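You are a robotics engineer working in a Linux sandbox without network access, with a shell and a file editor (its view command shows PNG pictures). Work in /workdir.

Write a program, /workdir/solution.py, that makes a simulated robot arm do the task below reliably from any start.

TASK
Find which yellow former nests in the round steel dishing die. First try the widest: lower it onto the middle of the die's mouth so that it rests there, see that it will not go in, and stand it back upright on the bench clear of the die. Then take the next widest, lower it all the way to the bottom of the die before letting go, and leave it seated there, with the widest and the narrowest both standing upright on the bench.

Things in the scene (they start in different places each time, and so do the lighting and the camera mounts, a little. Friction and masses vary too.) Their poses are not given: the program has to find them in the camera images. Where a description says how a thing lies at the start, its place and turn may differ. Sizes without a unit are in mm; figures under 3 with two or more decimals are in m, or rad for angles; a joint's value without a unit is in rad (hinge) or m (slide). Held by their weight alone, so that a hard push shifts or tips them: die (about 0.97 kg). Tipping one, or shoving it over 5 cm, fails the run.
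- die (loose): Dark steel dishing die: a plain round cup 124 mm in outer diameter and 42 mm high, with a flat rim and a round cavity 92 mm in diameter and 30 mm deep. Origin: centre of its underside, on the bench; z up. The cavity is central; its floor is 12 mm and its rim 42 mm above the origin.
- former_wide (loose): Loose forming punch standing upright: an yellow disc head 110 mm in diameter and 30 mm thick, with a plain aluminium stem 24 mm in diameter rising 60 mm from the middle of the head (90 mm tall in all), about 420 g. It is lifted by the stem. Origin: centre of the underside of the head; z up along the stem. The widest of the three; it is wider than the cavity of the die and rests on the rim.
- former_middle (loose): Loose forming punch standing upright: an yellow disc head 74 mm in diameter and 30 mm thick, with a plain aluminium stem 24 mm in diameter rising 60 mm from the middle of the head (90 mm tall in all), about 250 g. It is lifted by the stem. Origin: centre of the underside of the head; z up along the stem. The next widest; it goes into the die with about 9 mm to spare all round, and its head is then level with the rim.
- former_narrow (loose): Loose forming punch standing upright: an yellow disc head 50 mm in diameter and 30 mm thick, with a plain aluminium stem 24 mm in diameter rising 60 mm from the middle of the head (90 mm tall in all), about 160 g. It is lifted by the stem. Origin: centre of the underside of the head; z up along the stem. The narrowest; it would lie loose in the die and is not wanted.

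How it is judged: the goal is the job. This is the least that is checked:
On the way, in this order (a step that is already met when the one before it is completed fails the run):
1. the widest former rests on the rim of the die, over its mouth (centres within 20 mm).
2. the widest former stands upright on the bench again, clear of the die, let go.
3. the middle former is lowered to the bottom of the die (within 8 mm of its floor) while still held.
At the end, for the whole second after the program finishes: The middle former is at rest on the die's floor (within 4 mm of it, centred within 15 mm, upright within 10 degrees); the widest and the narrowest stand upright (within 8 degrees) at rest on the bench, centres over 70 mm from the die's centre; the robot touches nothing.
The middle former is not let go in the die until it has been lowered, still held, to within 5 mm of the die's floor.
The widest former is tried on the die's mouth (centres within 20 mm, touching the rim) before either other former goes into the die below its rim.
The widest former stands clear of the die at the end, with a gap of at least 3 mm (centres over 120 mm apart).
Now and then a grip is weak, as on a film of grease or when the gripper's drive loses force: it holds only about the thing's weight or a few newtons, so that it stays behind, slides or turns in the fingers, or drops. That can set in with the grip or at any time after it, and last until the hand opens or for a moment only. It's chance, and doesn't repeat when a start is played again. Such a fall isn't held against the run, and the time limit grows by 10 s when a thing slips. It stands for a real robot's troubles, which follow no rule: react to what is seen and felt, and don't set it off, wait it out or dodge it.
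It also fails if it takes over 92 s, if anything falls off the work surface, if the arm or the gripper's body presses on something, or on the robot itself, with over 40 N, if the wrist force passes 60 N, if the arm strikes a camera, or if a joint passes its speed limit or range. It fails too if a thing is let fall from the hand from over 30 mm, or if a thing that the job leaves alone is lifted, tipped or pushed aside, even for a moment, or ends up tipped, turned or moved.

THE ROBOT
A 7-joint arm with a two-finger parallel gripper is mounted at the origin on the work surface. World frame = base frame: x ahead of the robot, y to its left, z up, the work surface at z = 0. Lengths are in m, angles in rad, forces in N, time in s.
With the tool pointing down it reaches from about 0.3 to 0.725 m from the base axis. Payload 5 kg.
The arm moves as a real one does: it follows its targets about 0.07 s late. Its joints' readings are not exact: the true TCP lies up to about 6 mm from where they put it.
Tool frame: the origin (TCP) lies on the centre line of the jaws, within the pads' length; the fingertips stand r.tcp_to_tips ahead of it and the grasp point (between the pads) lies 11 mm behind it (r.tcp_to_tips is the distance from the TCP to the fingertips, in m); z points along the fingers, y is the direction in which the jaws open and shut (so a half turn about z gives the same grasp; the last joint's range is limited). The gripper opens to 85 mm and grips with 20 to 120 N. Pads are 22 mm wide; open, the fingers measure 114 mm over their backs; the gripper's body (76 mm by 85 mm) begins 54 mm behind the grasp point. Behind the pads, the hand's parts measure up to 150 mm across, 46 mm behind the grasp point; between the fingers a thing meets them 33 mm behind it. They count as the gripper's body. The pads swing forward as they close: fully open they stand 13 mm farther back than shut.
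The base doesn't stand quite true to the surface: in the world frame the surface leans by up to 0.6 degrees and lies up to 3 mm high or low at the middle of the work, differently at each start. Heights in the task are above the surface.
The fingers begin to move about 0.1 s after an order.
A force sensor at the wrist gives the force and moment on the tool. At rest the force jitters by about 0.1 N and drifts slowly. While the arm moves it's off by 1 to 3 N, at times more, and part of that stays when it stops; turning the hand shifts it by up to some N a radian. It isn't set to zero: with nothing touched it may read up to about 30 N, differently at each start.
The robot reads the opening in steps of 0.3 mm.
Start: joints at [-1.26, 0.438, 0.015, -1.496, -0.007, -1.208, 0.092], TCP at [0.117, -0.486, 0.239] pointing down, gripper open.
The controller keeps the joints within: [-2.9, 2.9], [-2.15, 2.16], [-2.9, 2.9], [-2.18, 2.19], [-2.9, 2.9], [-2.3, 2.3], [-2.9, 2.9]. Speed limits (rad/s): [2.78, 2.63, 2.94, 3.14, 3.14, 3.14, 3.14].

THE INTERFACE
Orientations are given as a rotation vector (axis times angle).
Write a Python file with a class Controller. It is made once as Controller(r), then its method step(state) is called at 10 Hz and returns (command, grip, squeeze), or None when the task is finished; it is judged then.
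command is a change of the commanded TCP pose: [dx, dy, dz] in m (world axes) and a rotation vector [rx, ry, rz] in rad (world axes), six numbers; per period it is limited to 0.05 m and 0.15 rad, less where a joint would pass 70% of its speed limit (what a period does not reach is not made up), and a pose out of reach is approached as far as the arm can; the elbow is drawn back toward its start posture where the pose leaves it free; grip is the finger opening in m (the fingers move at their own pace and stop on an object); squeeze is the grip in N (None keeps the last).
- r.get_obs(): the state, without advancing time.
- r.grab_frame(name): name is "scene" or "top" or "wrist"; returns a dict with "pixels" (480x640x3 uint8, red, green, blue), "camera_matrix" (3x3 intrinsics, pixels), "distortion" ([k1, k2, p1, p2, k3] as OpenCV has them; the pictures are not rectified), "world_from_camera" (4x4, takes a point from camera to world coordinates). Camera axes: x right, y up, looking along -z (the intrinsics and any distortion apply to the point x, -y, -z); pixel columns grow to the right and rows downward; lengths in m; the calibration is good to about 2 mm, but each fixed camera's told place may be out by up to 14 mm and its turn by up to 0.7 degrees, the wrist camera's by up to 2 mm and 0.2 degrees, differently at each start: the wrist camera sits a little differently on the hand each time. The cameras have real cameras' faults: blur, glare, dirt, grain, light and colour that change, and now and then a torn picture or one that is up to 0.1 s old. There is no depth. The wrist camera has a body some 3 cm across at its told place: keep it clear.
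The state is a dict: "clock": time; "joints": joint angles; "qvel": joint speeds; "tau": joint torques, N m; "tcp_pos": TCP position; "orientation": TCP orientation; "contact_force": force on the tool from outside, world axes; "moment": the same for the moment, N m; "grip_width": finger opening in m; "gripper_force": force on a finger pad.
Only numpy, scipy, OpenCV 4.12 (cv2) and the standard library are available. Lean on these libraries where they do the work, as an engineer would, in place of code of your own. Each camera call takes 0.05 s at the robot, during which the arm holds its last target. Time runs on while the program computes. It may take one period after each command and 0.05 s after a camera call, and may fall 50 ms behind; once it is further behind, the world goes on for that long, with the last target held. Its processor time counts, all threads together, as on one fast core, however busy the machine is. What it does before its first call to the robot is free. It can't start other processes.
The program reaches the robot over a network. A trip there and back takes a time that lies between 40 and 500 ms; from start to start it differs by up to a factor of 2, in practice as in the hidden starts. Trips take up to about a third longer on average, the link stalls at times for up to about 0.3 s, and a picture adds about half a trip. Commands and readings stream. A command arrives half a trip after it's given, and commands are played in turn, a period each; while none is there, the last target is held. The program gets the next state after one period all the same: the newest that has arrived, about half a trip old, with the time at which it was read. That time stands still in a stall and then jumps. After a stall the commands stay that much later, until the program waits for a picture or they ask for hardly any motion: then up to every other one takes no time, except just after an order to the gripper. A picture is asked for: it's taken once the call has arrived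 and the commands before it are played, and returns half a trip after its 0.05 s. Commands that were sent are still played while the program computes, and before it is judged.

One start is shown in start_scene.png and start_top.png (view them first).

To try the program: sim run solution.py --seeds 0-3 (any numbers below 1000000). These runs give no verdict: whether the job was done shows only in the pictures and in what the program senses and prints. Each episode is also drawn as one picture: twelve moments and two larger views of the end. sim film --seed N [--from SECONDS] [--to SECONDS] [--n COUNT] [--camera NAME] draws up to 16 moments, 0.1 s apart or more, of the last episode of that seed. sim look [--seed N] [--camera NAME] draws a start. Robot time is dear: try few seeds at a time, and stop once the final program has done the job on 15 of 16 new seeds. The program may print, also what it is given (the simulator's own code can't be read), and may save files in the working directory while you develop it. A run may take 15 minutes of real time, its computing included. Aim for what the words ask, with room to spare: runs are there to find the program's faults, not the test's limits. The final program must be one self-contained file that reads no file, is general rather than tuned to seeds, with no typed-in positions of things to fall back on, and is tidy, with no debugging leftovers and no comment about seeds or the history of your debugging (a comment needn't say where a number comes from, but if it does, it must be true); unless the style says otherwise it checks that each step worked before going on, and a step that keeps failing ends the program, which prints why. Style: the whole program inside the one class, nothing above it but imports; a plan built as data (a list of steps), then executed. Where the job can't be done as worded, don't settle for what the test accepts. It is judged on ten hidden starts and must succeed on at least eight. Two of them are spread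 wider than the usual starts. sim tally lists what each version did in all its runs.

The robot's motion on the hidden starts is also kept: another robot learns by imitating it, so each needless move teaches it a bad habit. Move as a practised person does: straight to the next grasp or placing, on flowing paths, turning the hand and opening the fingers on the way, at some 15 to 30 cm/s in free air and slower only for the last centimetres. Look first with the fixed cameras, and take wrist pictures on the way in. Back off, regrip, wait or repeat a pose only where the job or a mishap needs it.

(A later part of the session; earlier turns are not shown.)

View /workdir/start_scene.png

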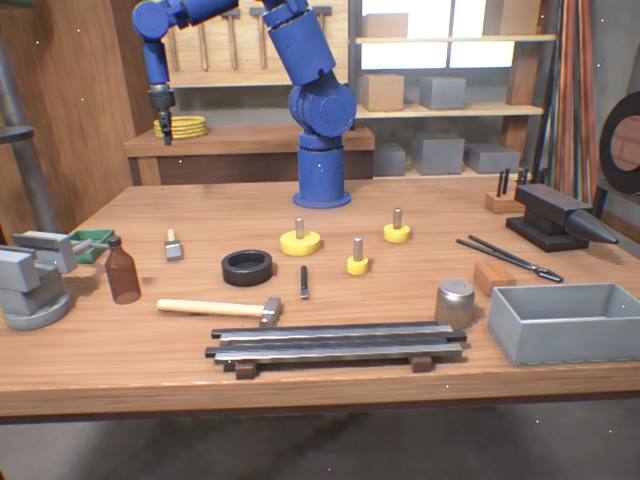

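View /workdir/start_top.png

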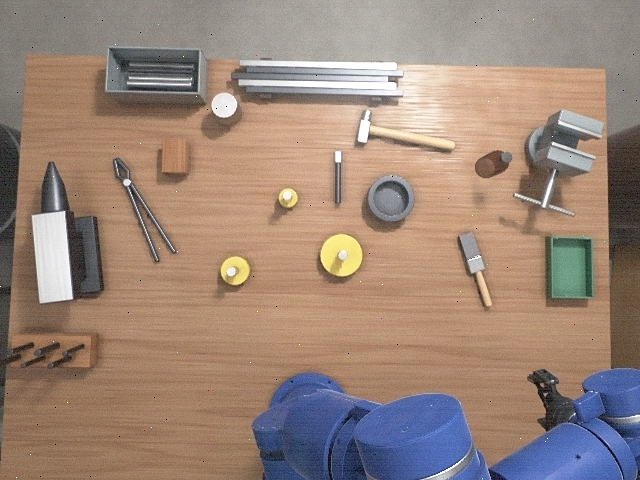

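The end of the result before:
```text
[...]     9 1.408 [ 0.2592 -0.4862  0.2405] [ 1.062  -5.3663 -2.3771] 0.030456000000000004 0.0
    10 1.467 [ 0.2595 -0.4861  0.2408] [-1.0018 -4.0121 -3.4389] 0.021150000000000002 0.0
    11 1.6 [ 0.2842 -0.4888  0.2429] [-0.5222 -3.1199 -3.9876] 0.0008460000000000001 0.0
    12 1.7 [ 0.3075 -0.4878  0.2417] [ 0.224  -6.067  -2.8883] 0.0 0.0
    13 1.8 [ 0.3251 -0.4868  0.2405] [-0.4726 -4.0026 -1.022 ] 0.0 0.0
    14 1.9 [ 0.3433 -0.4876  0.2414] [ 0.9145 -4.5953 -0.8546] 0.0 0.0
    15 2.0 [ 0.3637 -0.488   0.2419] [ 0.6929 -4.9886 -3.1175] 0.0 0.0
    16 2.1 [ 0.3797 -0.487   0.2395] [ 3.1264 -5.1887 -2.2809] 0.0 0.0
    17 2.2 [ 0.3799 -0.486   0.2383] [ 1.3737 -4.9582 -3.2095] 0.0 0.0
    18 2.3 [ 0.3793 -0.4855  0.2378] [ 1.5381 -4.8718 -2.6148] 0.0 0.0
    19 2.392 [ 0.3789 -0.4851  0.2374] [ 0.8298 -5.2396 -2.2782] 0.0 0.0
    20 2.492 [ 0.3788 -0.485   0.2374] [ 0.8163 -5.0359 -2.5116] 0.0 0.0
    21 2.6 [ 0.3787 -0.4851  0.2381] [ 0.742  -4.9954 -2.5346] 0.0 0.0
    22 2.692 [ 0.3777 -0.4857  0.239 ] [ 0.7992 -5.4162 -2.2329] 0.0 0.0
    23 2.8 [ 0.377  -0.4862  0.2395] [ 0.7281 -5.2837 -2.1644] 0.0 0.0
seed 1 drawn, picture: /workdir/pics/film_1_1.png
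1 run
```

```bash
cd /workdir; mkdir -p dev/top; time (for s in $(seq 1 48); do p=$(sim look --seed $s --camera top | awk '{print $2}'); mv $p dev/top/$s.png; done); sim tally
python3 -c "
import cv2,numpy as np
I=[cv2.imread(f'dev/top/{i}.png')[70:340,110:530] for i in range(7,49)]
cv2.imwrite('m1.png',np.vstack([np.hstack(I[k:k+5]) for k in range(0,40,5)]))
"
```

View /workdir/m1.png

```text
version 1, dev/probe.py: 1 runs, on seeds 1; peak wrist force 2 N, highest fall 0 mm, largest shift of a thing to be left alone 0 mm
The program as it stands hasn't run.

real	1m24.641s
user	0m1.364s
sys	0m0.421s
```

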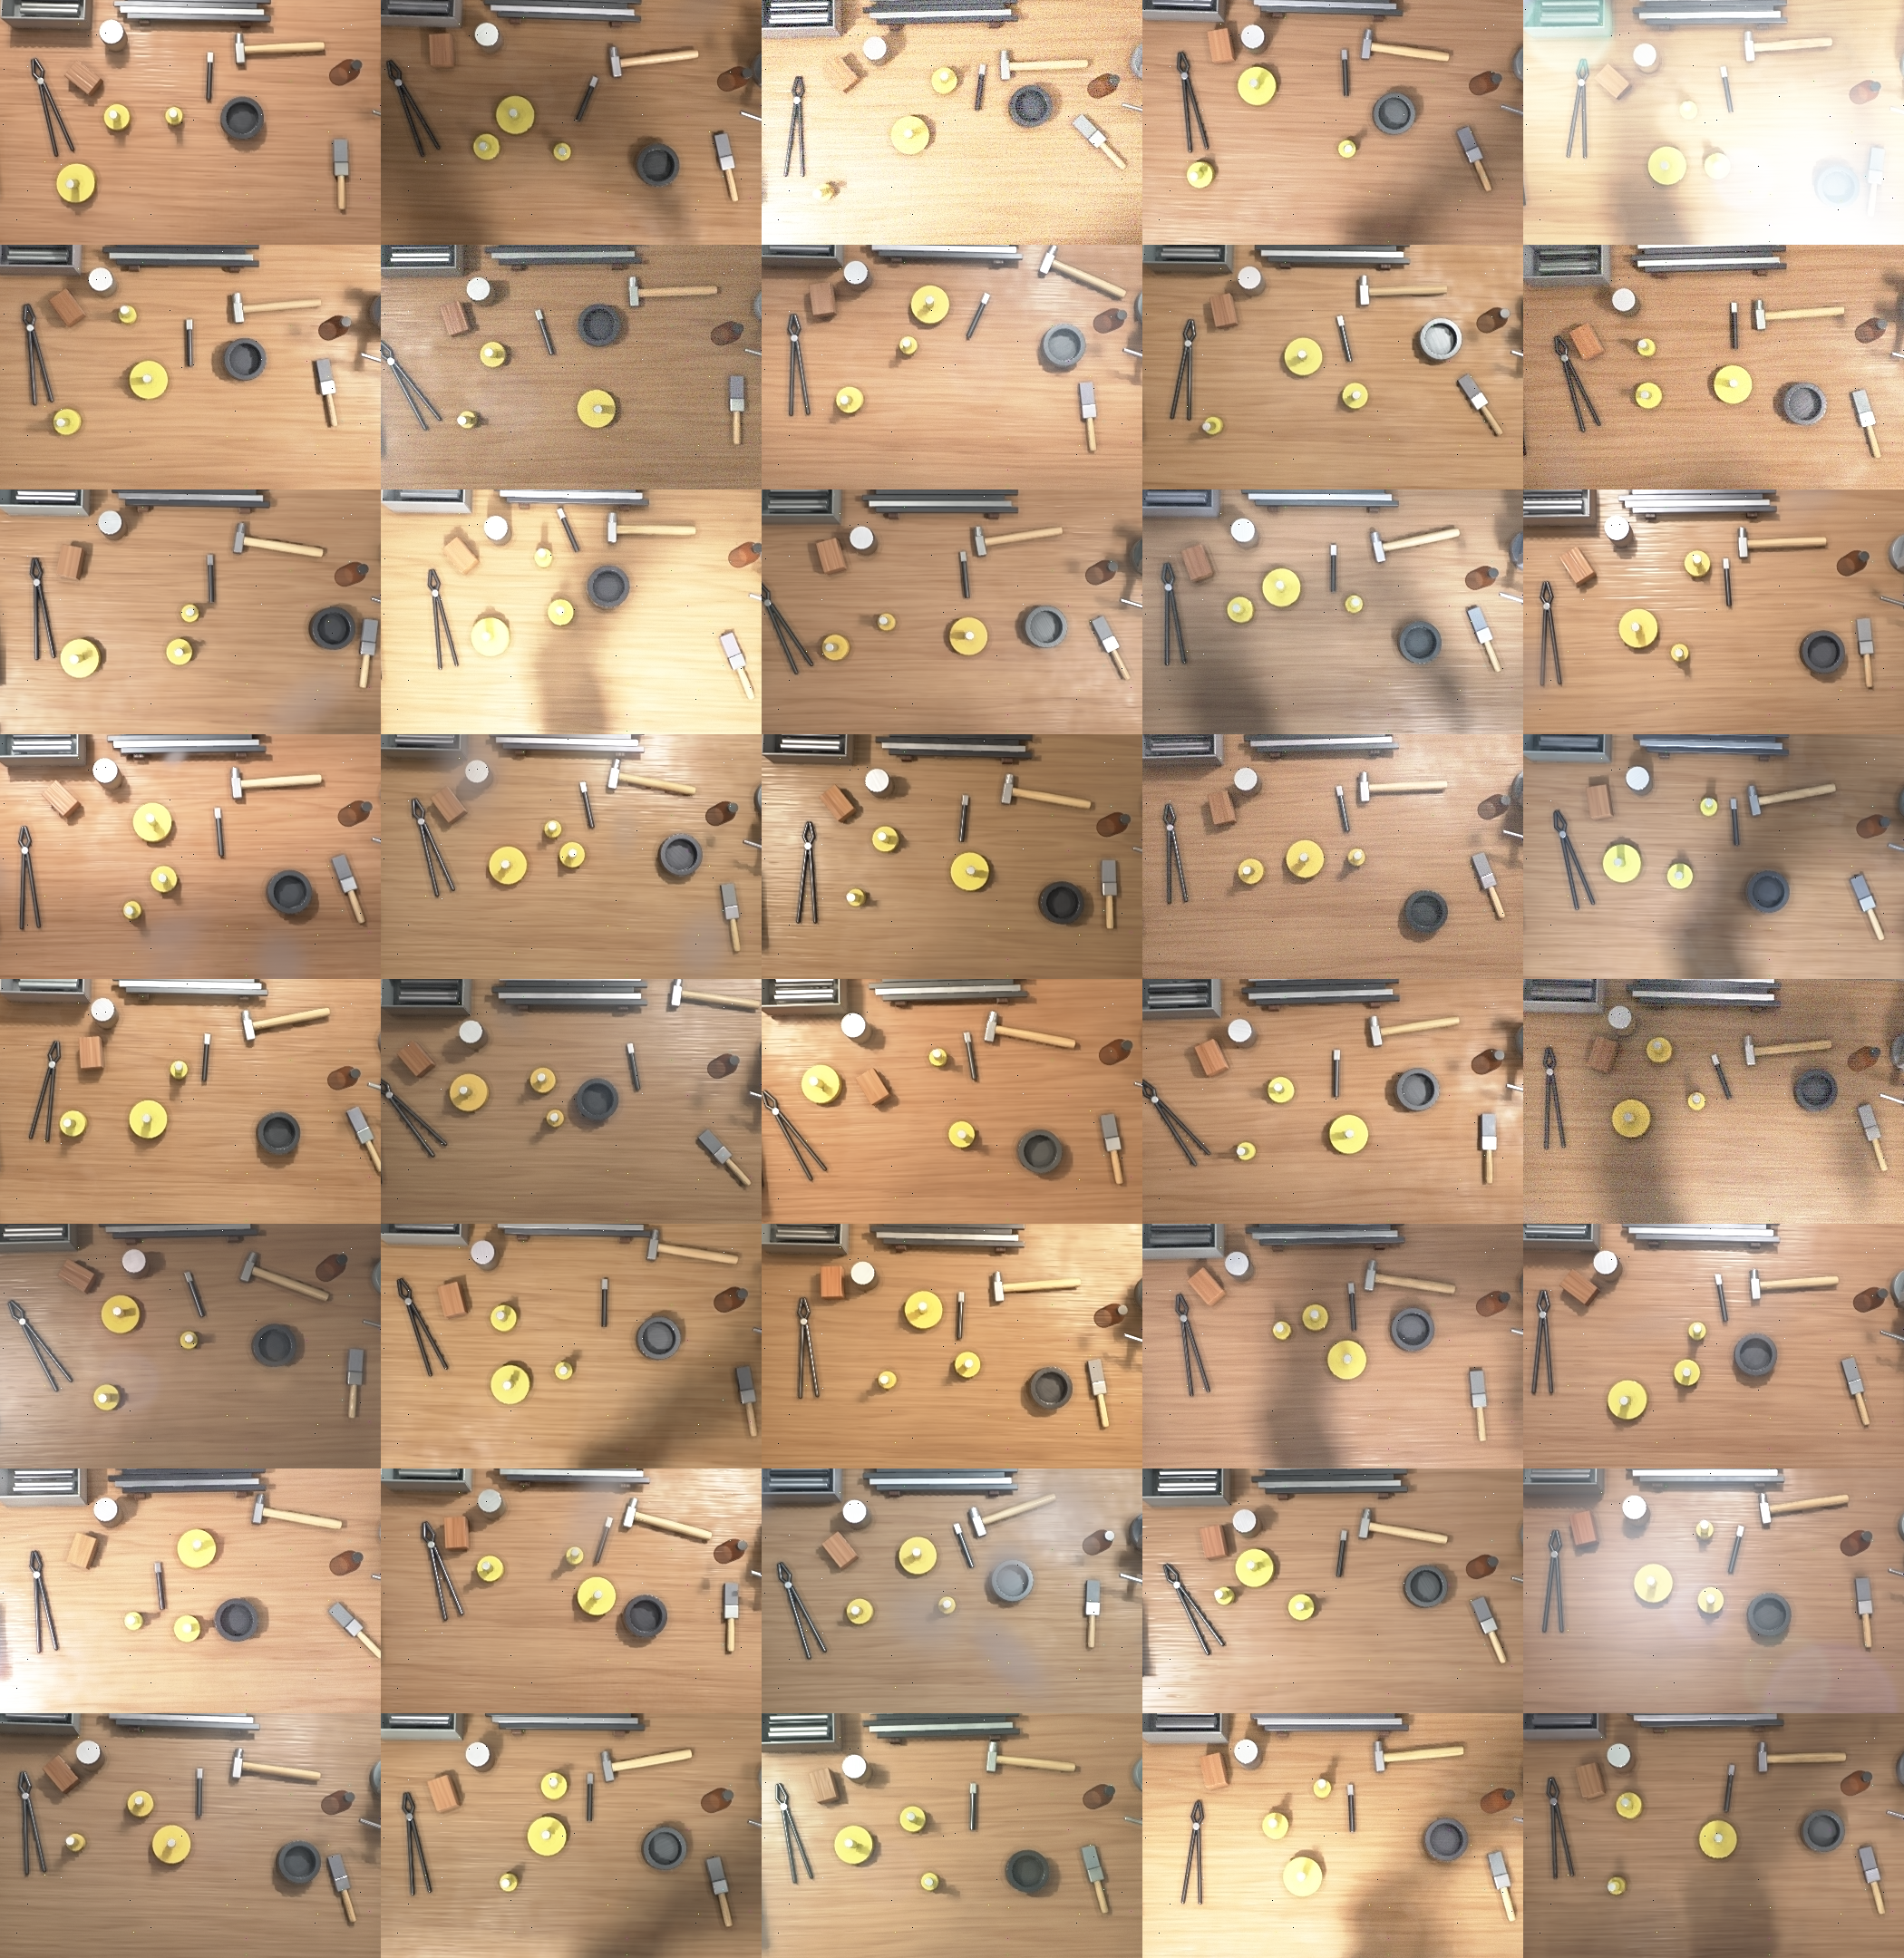

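```bash
cd /workdir; mkdir -p dev/scene; for s in 5 9 11 18 31 15; do p=$(sim look --seed $s --camera scene | awk '{print $2}'); mv $p dev/scene/$s.png; done
python3 -c "
import cv2,numpy as np
rows=[]
for i in (5,9,11,18,31,15):
  row=[]
  for im in (cv2.imread(f'dev/top/{i}.png')[90:320,140:500],cv2.imread(f'dev/scene/{i}.png')[130:360,140:500]):
    f=cv2.GaussianBlur(cv2.medianBlur(im,3).astype('f4'),(0,0),1);B,G,R=cv2.split(f)
    y=(2*G-R-B)/(R+G+B+30);d=(B-R)/(B+R+20)
    row+=[im]+[cv2.cvtColor(np.clip(128+k*a,0,255).astype('u1'),8) for a,k in((y,500),(d,300))]
  rows.append(np.hstack(row))
cv2.imwrite('m1.png',np.vstack(rows))
"
```

View /workdir/m1.png

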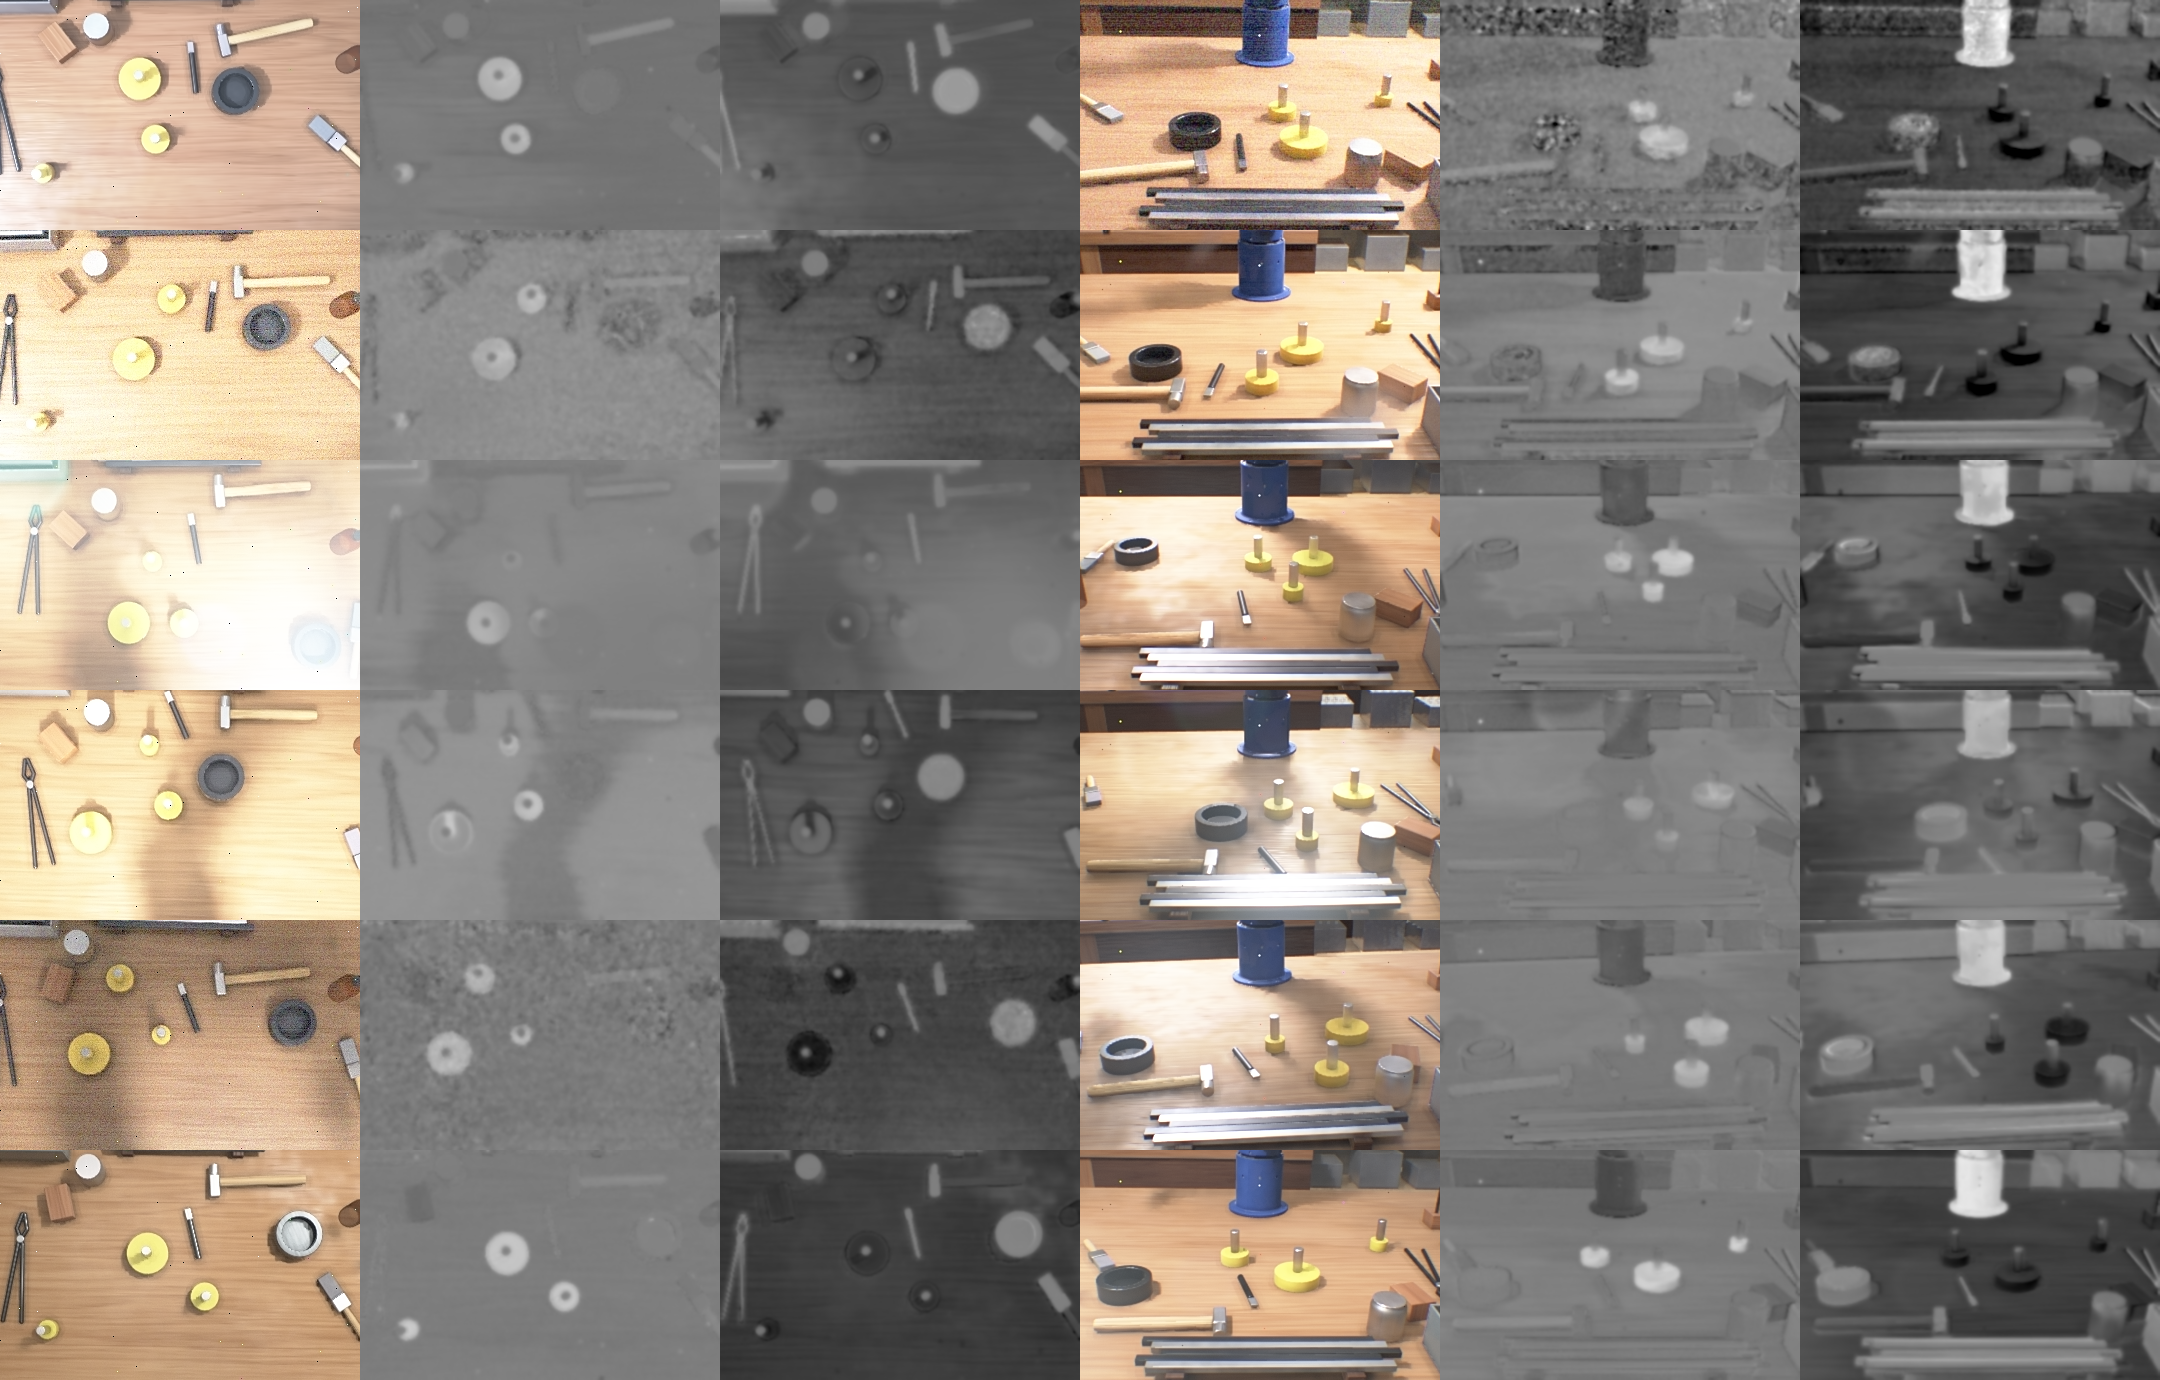

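```bash
cd /workdir; cat > solution.py <<'E'
import cv2
import numpy as np
from scipy.optimize import least_squares
from scipy.spatial.transform import Rotation, Slerp


class Controller:
    """Tries the widest former on the die, stands it back, and seats the middle one."""

    class Mishap(Exception):
        """A step did not have the effect it should have had."""

    PERIOD = 0.1
    TRIES = 4
    UP = np.array([0.0, 0.0, 1.0])

    RADIUS = {"die": 0.062, "wide": 0.055, "middle": 0.037, "narrow": 0.025}
    HEAD, TALL, STEM = 0.030, 0.090, 0.024
    RIM, FLOOR, CAVITY = 0.042, 0.012, 0.046
    REACH = (0.27, 0.76)

    HOLD = 0.057
    LOOK = 0.150
    CARRY = 0.125
    HOVER = 0.035
    OPEN = 0.058
    SQUEEZE = 25.0
    SPEED, ACCEL = 0.28, 0.8
    TOUCH = 6.0

    def __init__(self, r):
        cv2.setNumThreads(1)
        self.r = r
        self.plan = [
            (self.survey, None, False),
            (self.pick, "wide", False),
            (self.try_on_rim, "wide", True),
            (self.stand_back, "wide", True),
            (self.pick, "middle", False),
            (self.seat, "middle", True),
            (self.withdraw, "middle", False),
        ]
        self.state = r.get_obs()
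        self.target = np.array(self.state["tcp_pos"], float)
        self.turn = Rotation.from_rotvec(self.state["orientation"])
        ahead = self.turn.apply([1, 0, 0])
        self.twist = np.arctan2(ahead[1], ahead[0]) - np.arctan2(self.target[1], self.target[0])
        self.opening = self.state["grip_width"]
        self.place = {}
        self.measured = set()
        self.held = None
        self.in_hand = None
        self.home = None
        self.commands = self.execute()

    def step(self, state):
        self.state = state
        return next(self.commands, None)

    def execute(self):
        for action, name, needs_hold in self.plan:
            for _ in range(self.TRIES):
                try:
                    if needs_hold and self.held != name:
                        yield from self.pick(name)
                    yield from action(name)
                    break
                except self.Mishap as mishap:
                    print(f"{action.__name__}: {mishap}")
                    return

    # ---- steps

    def survey(self, _):
        views = [self.picture("top"), self.picture("scene")]
        self.place = self.find_all(views)
        yield from ()

    def pick(self, name):
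        spot = self.place[name]
        above = np.r_[spot[:2], self.LOOK]
        yield from self.travel(above, self.LOOK + 0.01, opening=self.OPEN)
        origin = self.sight(self.picture("wrist"), name, spot, 0.045)
        self.learn(name, origin)
        if name == "wide":
            self.home = origin
        grasp = origin + self.HOLD * self.UP
        yield from self.follow([origin + (self.TALL + 0.02) * self.UP, grasp], speed=0.18)
        self.opening = 0.0
        for _ in range(25):
            yield self.command()
            if self.state["gripper_force"] > 0.5 * self.SQUEEZE:
                break
        self.held = name
        self.in_hand = np.array([0, 0, self.HOLD])

    def try_on_rim(self, name):
        die = yield from self.carry_to_die()
        yield from self.lower(die + self.RIM * self.UP)
        for _ in range(5):
            yield self.command()

    def stand_back(self, name):
        goal = self.home - self.turn.apply(self.in_hand)
        yield from self.travel(goal + self.HOVER * self.UP, self.CARRY + self.HOLD)
        self.picture("wrist")
        yield from self.lower(self.home)
        yield from self.release()

    def seat(self, name):
        die = yield from self.carry_to_die()
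        yield from self.lower(die + self.FLOOR * self.UP)
        yield from self.release()

    def withdraw(self, name):
        yield from self.follow([np.r_[self.target[:2], self.LOOK + self.FLOOR]])
        self.picture("wrist")

    def carry_to_die(self):
        goal = self.place["die"] + (self.RIM + self.HOVER + self.HOLD) * self.UP
        yield from self.travel(goal, self.CARRY + self.HOLD)
        view = self.picture("wrist")
        hand, turn = view["hand"]
        former = self.sight(view, self.held, hand + turn.apply(self.in_hand), 0.006)
        self.in_hand = turn.inv().apply(former - hand)
        die = self.sight(view, "die", self.place["die"], 0.025, behind=(self.held, former))
        self.learn("die", die)
        return die

    def lower(self, spot):
        goal = spot - self.turn.apply(self.in_hand)
        base = self.state["contact_force"][2]
        yield from self.follow([np.r_[goal[:2], self.target[2] - 0.015], goal + 0.006 * self.UP], speed=0.12)
        for _ in range(30):
            if self.state["contact_force"][2] - base > self.TOUCH:
                break
            yield self.command(self.target - 0.001 * self.UP)
        print("touch", self.state["tcp_pos"] - goal)
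        for _ in range(4):
            yield self.command()

    def release(self):
        self.held = None
        self.opening = self.OPEN
        for _ in range(20):
            yield self.command()
            if self.state["grip_width"] > self.STEM + 0.008:
                return

    def learn(self, name, origin):
        shift = origin - self.place[name]
        self.measured.add(name)
        for other in self.place.keys() - self.measured:
            self.place[other] = self.place[other] + shift
        self.place[name] = origin

    # ---- motion

    def command(self, position=None, turn=None):
        position = self.target if position is None else position
        turn = self.turn if turn is None else turn
        change = np.r_[position - self.target, (turn * self.turn.inv()).as_rotvec()]
        self.target, self.turn = position, turn
        return change, self.opening, self.SQUEEZE

    def facing(self, position):
        yaw = np.arctan2(position[1], position[0]) + self.twist
        return Rotation.from_euler("xz", [np.pi, yaw])

    def travel(self, goal, height, opening=None):
        if opening is not None:
            self.opening = opening
        corners = [np.r_[p[:2], max(height, p[2])] for p in (self.target, goal)]
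        if self.target[2] > height:
            corners = corners[1:]
            corners[0][2] += 0.03
        yield from self.follow(corners + [goal], self.facing(goal))

    def follow(self, corners, turn=None, speed=SPEED):
        points = [self.target]
        for corner in corners:
            if np.linalg.norm(corner - points[-1]) > 1e-4:
                points.append(corner)
        curve = [points[0]]
        t = np.linspace(0, 1, 15)[:, None]
        for a, b, c in zip(points, points[1:], points[2:]):
            enter, leave = (b + (p - b) * min(0.5, 0.07 / np.linalg.norm(p - b)) for p in (a, c))
            curve.extend((1 - t) ** 2 * enter + 2 * t * (1 - t) * b + t ** 2 * leave)
        curve = np.array(curve + [points[-1]])
        along = np.r_[0, np.cumsum(np.linalg.norm(np.diff(curve, axis=0), axis=1))]
        s = np.linspace(0, along[-1], 200)
        v = np.minimum(speed, np.sqrt(2 * self.ACCEL * np.minimum(s, s[-1] - s)))
        times = np.r_[0, np.cumsum(2 * np.diff(s) / (v[1:] + v[:-1]))]
        count = int(np.ceil(times[-1] / self.PERIOD))
        steps = np.diff(np.interp(np.linspace(0, times[-1], count + 1), times, s))
        done = np.cumsum(np.convolve(steps, [0.25, 0.5, 0.25]))
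        path = np.column_stack([np.interp(done, along, x) for x in curve.T])
        share = np.clip(done / along[-1], 0, 1)
        turns = Slerp([0, 1], Rotation.concatenate([self.turn, self.turn if turn is None else turn]))(share ** 2 * (3 - 2 * share))
        for i, position in enumerate(path):
            yield self.command(position, turns[i])

    # ---- vision

    def picture(self, camera):
        frame = self.r.grab_frame(camera)
        self.state = self.r.get_obs()
        return self.prepare(frame, camera)

    def prepare(self, frame, camera):
        matrix, pose = np.array(frame["camera_matrix"]), np.array(frame["world_from_camera"])
        pixels = cv2.medianBlur(np.ascontiguousarray(frame["pixels"]), 3)
        if np.any(frame["distortion"]):
            pixels = cv2.undistort(pixels, matrix, np.array(frame["distortion"]))
        red, green, blue = cv2.split(cv2.GaussianBlur(pixels.astype(np.float32), (0, 0), 0.9))
        view = {
            "eye": pose[:3, 3],
            "project": matrix @ np.diag([1, -1, -1]) @ np.linalg.inv(pose)[:3],
            "yellow": (2 * green - red - blue) / (red + green + blue + 30),
            "steel": 0.6 * (blue - red) / (blue + red + 20),
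        }
        if camera == "wrist":
            view["hand"] = (np.array(self.state["tcp_pos"]), Rotation.from_rotvec(self.state["orientation"]))
        return view

    @staticmethod
    def project(view, points):
        matrix = view["project"].astype(points.dtype)
        image = (points.reshape(-1, 3) @ matrix[:, :3].T + matrix[:, 3]).reshape(points.shape)
        return image[..., :2] / image[..., 2:]

    @staticmethod
    def sample(image, pixels):
        return cv2.remap(image, pixels.astype(np.float32), None, cv2.INTER_LINEAR, borderMode=cv2.BORDER_REPLICATE)

    def outline(self, view, name, origins, count):
        angles = np.linspace(0, 2 * np.pi, count, endpoint=False)
        outward = np.column_stack([np.cos(angles), np.sin(angles), 0 * angles])
        radius, height = self.RADIUS[name], self.RIM if name == "die" else self.HEAD
        points = origins[:, None].astype(np.float32) + (radius * outward).astype(np.float32)
        points[..., 2] += height * ((view["eye"] - origins) @ outward.T < radius)
        pixels = self.project(view, points)
        tangent = np.roll(pixels, -1, 1) - np.roll(pixels, 1, 1)
        normals = tangent[..., ::-1] * np.float32([-1, 1]) / np.hypot(tangent[..., 0], tangent[..., 1])[..., None]
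        return points, pixels, normals

    def contrast(self, view, name, pixels, normals, gap):
        image = view["steel" if name == "die" else "yellow"]
        return self.sample(image, pixels - gap * normals) - self.sample(image, pixels + gap * normals)

    def find_all(self, views):
        pitch = 0.005
        x, y = np.meshgrid(np.arange(0.15, self.REACH[1], pitch), np.arange(-0.6, 0.6, pitch))
        reach = np.hypot(x, y)
        inside = (reach > self.REACH[0]) & (reach < self.REACH[1])
        origins = np.column_stack([x[inside], y[inside], 0 * x[inside]])
        found = {}
        for name in self.RADIUS:
            maps = np.zeros((2, *x.shape), np.float32)
            for view, scores in zip(views, maps):
                _, pixels, normals = self.outline(view, name, origins, 20)
                scores[inside] = np.tanh(self.contrast(view, name, pixels, normals, 1.8) / 0.04).mean(1)
            total = maps[0] + 0.7 * cv2.dilate(maps[1], np.ones((13, 25), np.uint8))
            for other, spot in found.items():
                total[np.hypot(x - spot[0], y - spot[1]) < self.RADIUS[name] + self.RADIUS[other] - 0.01] = -1
            best = np.unravel_index(total.argmax(), total.shape)
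            found[name] = np.array([x[best], y[best], 0.0])
            found[name], _ = self.fit(views[0], name, found[name], (2.5,), 1e-4)
            print(name, found[name], maps[0][best], total[best])
        return found

    def fit(self, view, name, guess, spans, doubt, cover=None):
        origin = guess
        for span in spans:
            points, pixels, normals = (a[0] for a in self.outline(view, name, origin[None], 90))
            seen = self.visible(view, pixels, cover)
            offsets = np.arange(-span, span + 0.1, 0.25, dtype=np.float32)
            profile = self.contrast(view, name, pixels[:, None] + offsets[:, None] * normals[:, None], normals[:, None], 1.5)
            best = profile.argmax(1)
            good = seen & (profile.max(1) > 0.015) & (best > 0) & (best < len(offsets) - 1)
            if good.sum() < 8:
                return origin, 0.0
            edges = (pixels + offsets[best, None] * normals)[good]
            model, across = points[good] - origin, normals[good]

            def misfit(p):
                return ((self.project(view, model + p) - edges) * across).sum(1)

            origin = least_squares(lambda p: np.r_[misfit(p), 2 * (p[2] - guess[2]) / doubt], origin,
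                                   loss="soft_l1", f_scale=0.7, x_scale=1e-3, max_nfev=10).x
        return origin, (np.abs(misfit(origin)) < 1.5).sum() / seen.sum()

    @staticmethod
    def visible(view, pixels, cover):
        size = np.array(view["yellow"].shape[::-1])
        seen = ((pixels > 3) & (pixels < size - 4)).all(-1)
        if cover is not None:
            seen &= Controller.sample(cover, pixels.reshape(-1, pixels.shape[-2], 2)).reshape(seen.shape) == 0
        return seen

    def sight(self, view, name, guess, spread, behind=None):
        cover = None
        if behind:
            cover = np.zeros(view["yellow"].shape, np.uint8)
            hull = cv2.convexHull(self.outline(view, behind[0], behind[1][None], 48)[1][0].astype(np.int32))
            cv2.fillConvexPoly(cover, hull, 1)
            cv2.polylines(cover, [hull], True, 1, 12)
        grid = np.arange(-spread, spread + 1e-6, 0.003)
        origins = guess + np.array([[x, y, 0] for x in grid for y in grid])
        _, pixels, normals = self.outline(view, name, origins, 48)
        scores = np.tanh(self.contrast(view, name, pixels, normals, 5) / 0.08) * self.visible(view, pixels, cover)
        origin, quality = self.fit(view, name, origins[scores.sum(1).argmax()], (9, 4, 3), 0.004, cover)
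        print("sight", name, origin, origin - guess, quality)
        return origin
E
cat > dev/wrap.py <<'E'

import pickle, time, os
class Spy:
    def __init__(s,r,log): s.r=r; s.log=log; s.tcp_to_tips=r.tcp_to_tips
    def get_obs(s): return s.r.get_obs()
    def grab_frame(s,n):
        f=s.r.grab_frame(n); s.log['frames'].append((n,f,s.r.get_obs(),len(s.log['steps']))); return f
Base=Controller
class Controller(Base):
    def __init__(s,r):
        np.set_printoptions(precision=4,suppress=True,linewidth=200)
        s.log={'frames':[],'steps':[]}
        super().__init__(Spy(r,s.log))
    def step(s,st):
        try: c=super().step(st)
        except Exception:
            import traceback; print(traceback.format_exc()); c=None
        s.log['steps'].append((st,s.target.copy(),s.opening))
        if c is None:
            n=len(os.listdir('/workdir/dev/logs'))
            pickle.dump(s.log,open(f'/workdir/dev/logs/{n}.pkl','wb')); print('log',n)
        return c
E
mkdir -p dev/logs
cat > dev/run.sh <<'E'
#!/bin/bash
cd /workdir; cat solution.py dev/wrap.py $2 > dev/dbg.py; sim run dev/dbg.py --seeds $1
E
chmod +x dev/run.sh
cat > dev/off.py <<'E'
import sys,pickle,cv2,numpy as np,time
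sys.path.insert(0,'/workdir')
from solution import Controller
np.set_printoptions(precision=4,suppress=True,linewidth=200)
def make():
    class R:
        tcp_to_tips=.008
        def get_obs(s): return dict(tcp_pos=np.array([.1168,-.4858,.2388]),orientation=np.array([-2.4668,1.9441,0.0016]),grip_width=.085,clock=0.,contact_force=np.zeros(3))
    return Controller(R())
E
cat > dev/t1.py <<'E'
from off import *
d=pickle.load(open('/workdir/dev/p.pkl','rb'));c=make()
t=time.time();v=[c.prepare(d[k],k) for k in('top','scene')];c.find_all(v);print(time.time()-t)
E
cd dev; python3 t1.py
```

```text
die [ 0.5544 -0.0866 -0.    ] 0.9697711 1.5284383
wide [0.5256 0.1054 0.    ] 0.9486269 1.2937047
middle [0.3854 0.181  0.    ] 0.881824 1.2640785
narrow [0.6777 0.0053 0.    ] 0.8596753 1.3254039
0.30809926986694336
```

```bash
cd /workdir; dev/run.sh 11
cat > dev/show.py <<'E'
import sys,pickle,cv2,numpy as np
I=[]
for n in sys.argv[1:]:
    L=pickle.load(open(f'/workdir/dev/logs/{n}.pkl','rb'))
    I+=[f['pixels'][...,::-1] for k,f,_,_ in L['frames'] if k=='wrist']
while len(I)%3: I.append(I[0]*0)
cv2.imwrite('/workdir/m1.png',np.vstack([np.hstack(I[k:k+3]) for k in range(0,len(I),3)]))
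E
cat > dev/trace.py <<'E'
import sys,pickle,numpy as np
np.set_printoptions(precision=1,suppress=True,linewidth=200,floatmode='fixed')
L=pickle.load(open(f'/workdir/dev/logs/{sys.argv[1]}.pkl','rb'))
a,b=(float(x) for x in sys.argv[2:4]) if len(sys.argv)>2 else (0,99)
pics={i:k for k,_,_,i in L['frames']}
for i,(s,t,o) in enumerate(L['steps']):
    if a<=s['clock']<=b: print(f"{s['clock']:.2f}",'cmd',t*1e3,'tcp',s['tcp_pos']*1e3,'F',s['contact_force'],f"o{o*1e3:.0f} w{s['grip_width']*1e3:.1f} g{s['gripper_force']:.0f}",pics.get(i,''))
E
python3 dev/show.py 0; python3 dev/trace.py 0
```

View /workdir/m1.png

```text
seed 11: stopped at 23.79 s: the force at the wrist passed 60 N (23.79 s, 0.28 s of it while the program computed)
  peaks (forces smoothed over 0.04 s; joint_speed as a share of its limit): {'wrist_N': 67.72, 'joint_speed': 0.7}
  printed:
    die [0.7113 0.2123 0.    ] 0.26331878 0.4645384
    wide [0.4103 0.1289 0.    ] 0.61032003 1.2213387
    middle [ 0.4096 -0.0188  0.    ] 0.100402 0.7020559
    narrow [0.5755 0.0664 0.    ] 0.7259448 1.3928499
    sight wide [ 0.4242  0.1221 -0.0064] [ 0.0139 -0.0068 -0.0064] 0.8
    sight wide [0.7202 0.2046 0.0791] [ 0.0008 -0.0006 -0.0018] 0.6666666666666666
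    sight die [ 0.717   0.192  -0.0062] [-0.0083 -0.0135  0.0002] 0.2903225806451613
    touch [-0.0042  0.0049  0.0292]
    touch [-0.0072  0.0023 -0.0107]
    sight middle [ 0.4147 -0.0222 -0.0175] [-0.0005  0.0168 -0.0113] 0.5666666666666667
    sight middle [0.7144 0.1981 0.0812] [ 0.0042  0.0031 -0.0007] 0.25555555555555554
    sight die [ 0.7171  0.192  -0.0086] [ 0.0002  0.     -0.0023] 0.1896551724137931
seed 11 drawn, picture: /workdir/pics/film_2_11.png
1 run
Traceback (most recent call last):
  File "/workdir/dev/show.py", line 4, in <module>
    L=pickle.load(open(f'/workdir/dev/logs/{n}.pkl','rb'))
                  ~~~~^^^^^^^^^^^^^^^^^^^^^^^^^^^^^^^^^^^
FileNotFoundError: [Errno 2] No such file or directory: '/workdir/dev/logs/0.pkl'
Traceback (most recent call last):
  File "/workdir/dev/trace.py", line 3, in <module>
    L=pickle.load(open(f'/workdir/dev/logs/{sys.argv[1]}.pkl','rb'))
                  ~~~~^^^^^^^^^^^^^^^^^^^^^^^^^^^^^^^^^^^^^^^^^^^^^
FileNotFoundError: [Errno 2] No such file or directory: '/workdir/dev/logs/0.pkl'
```

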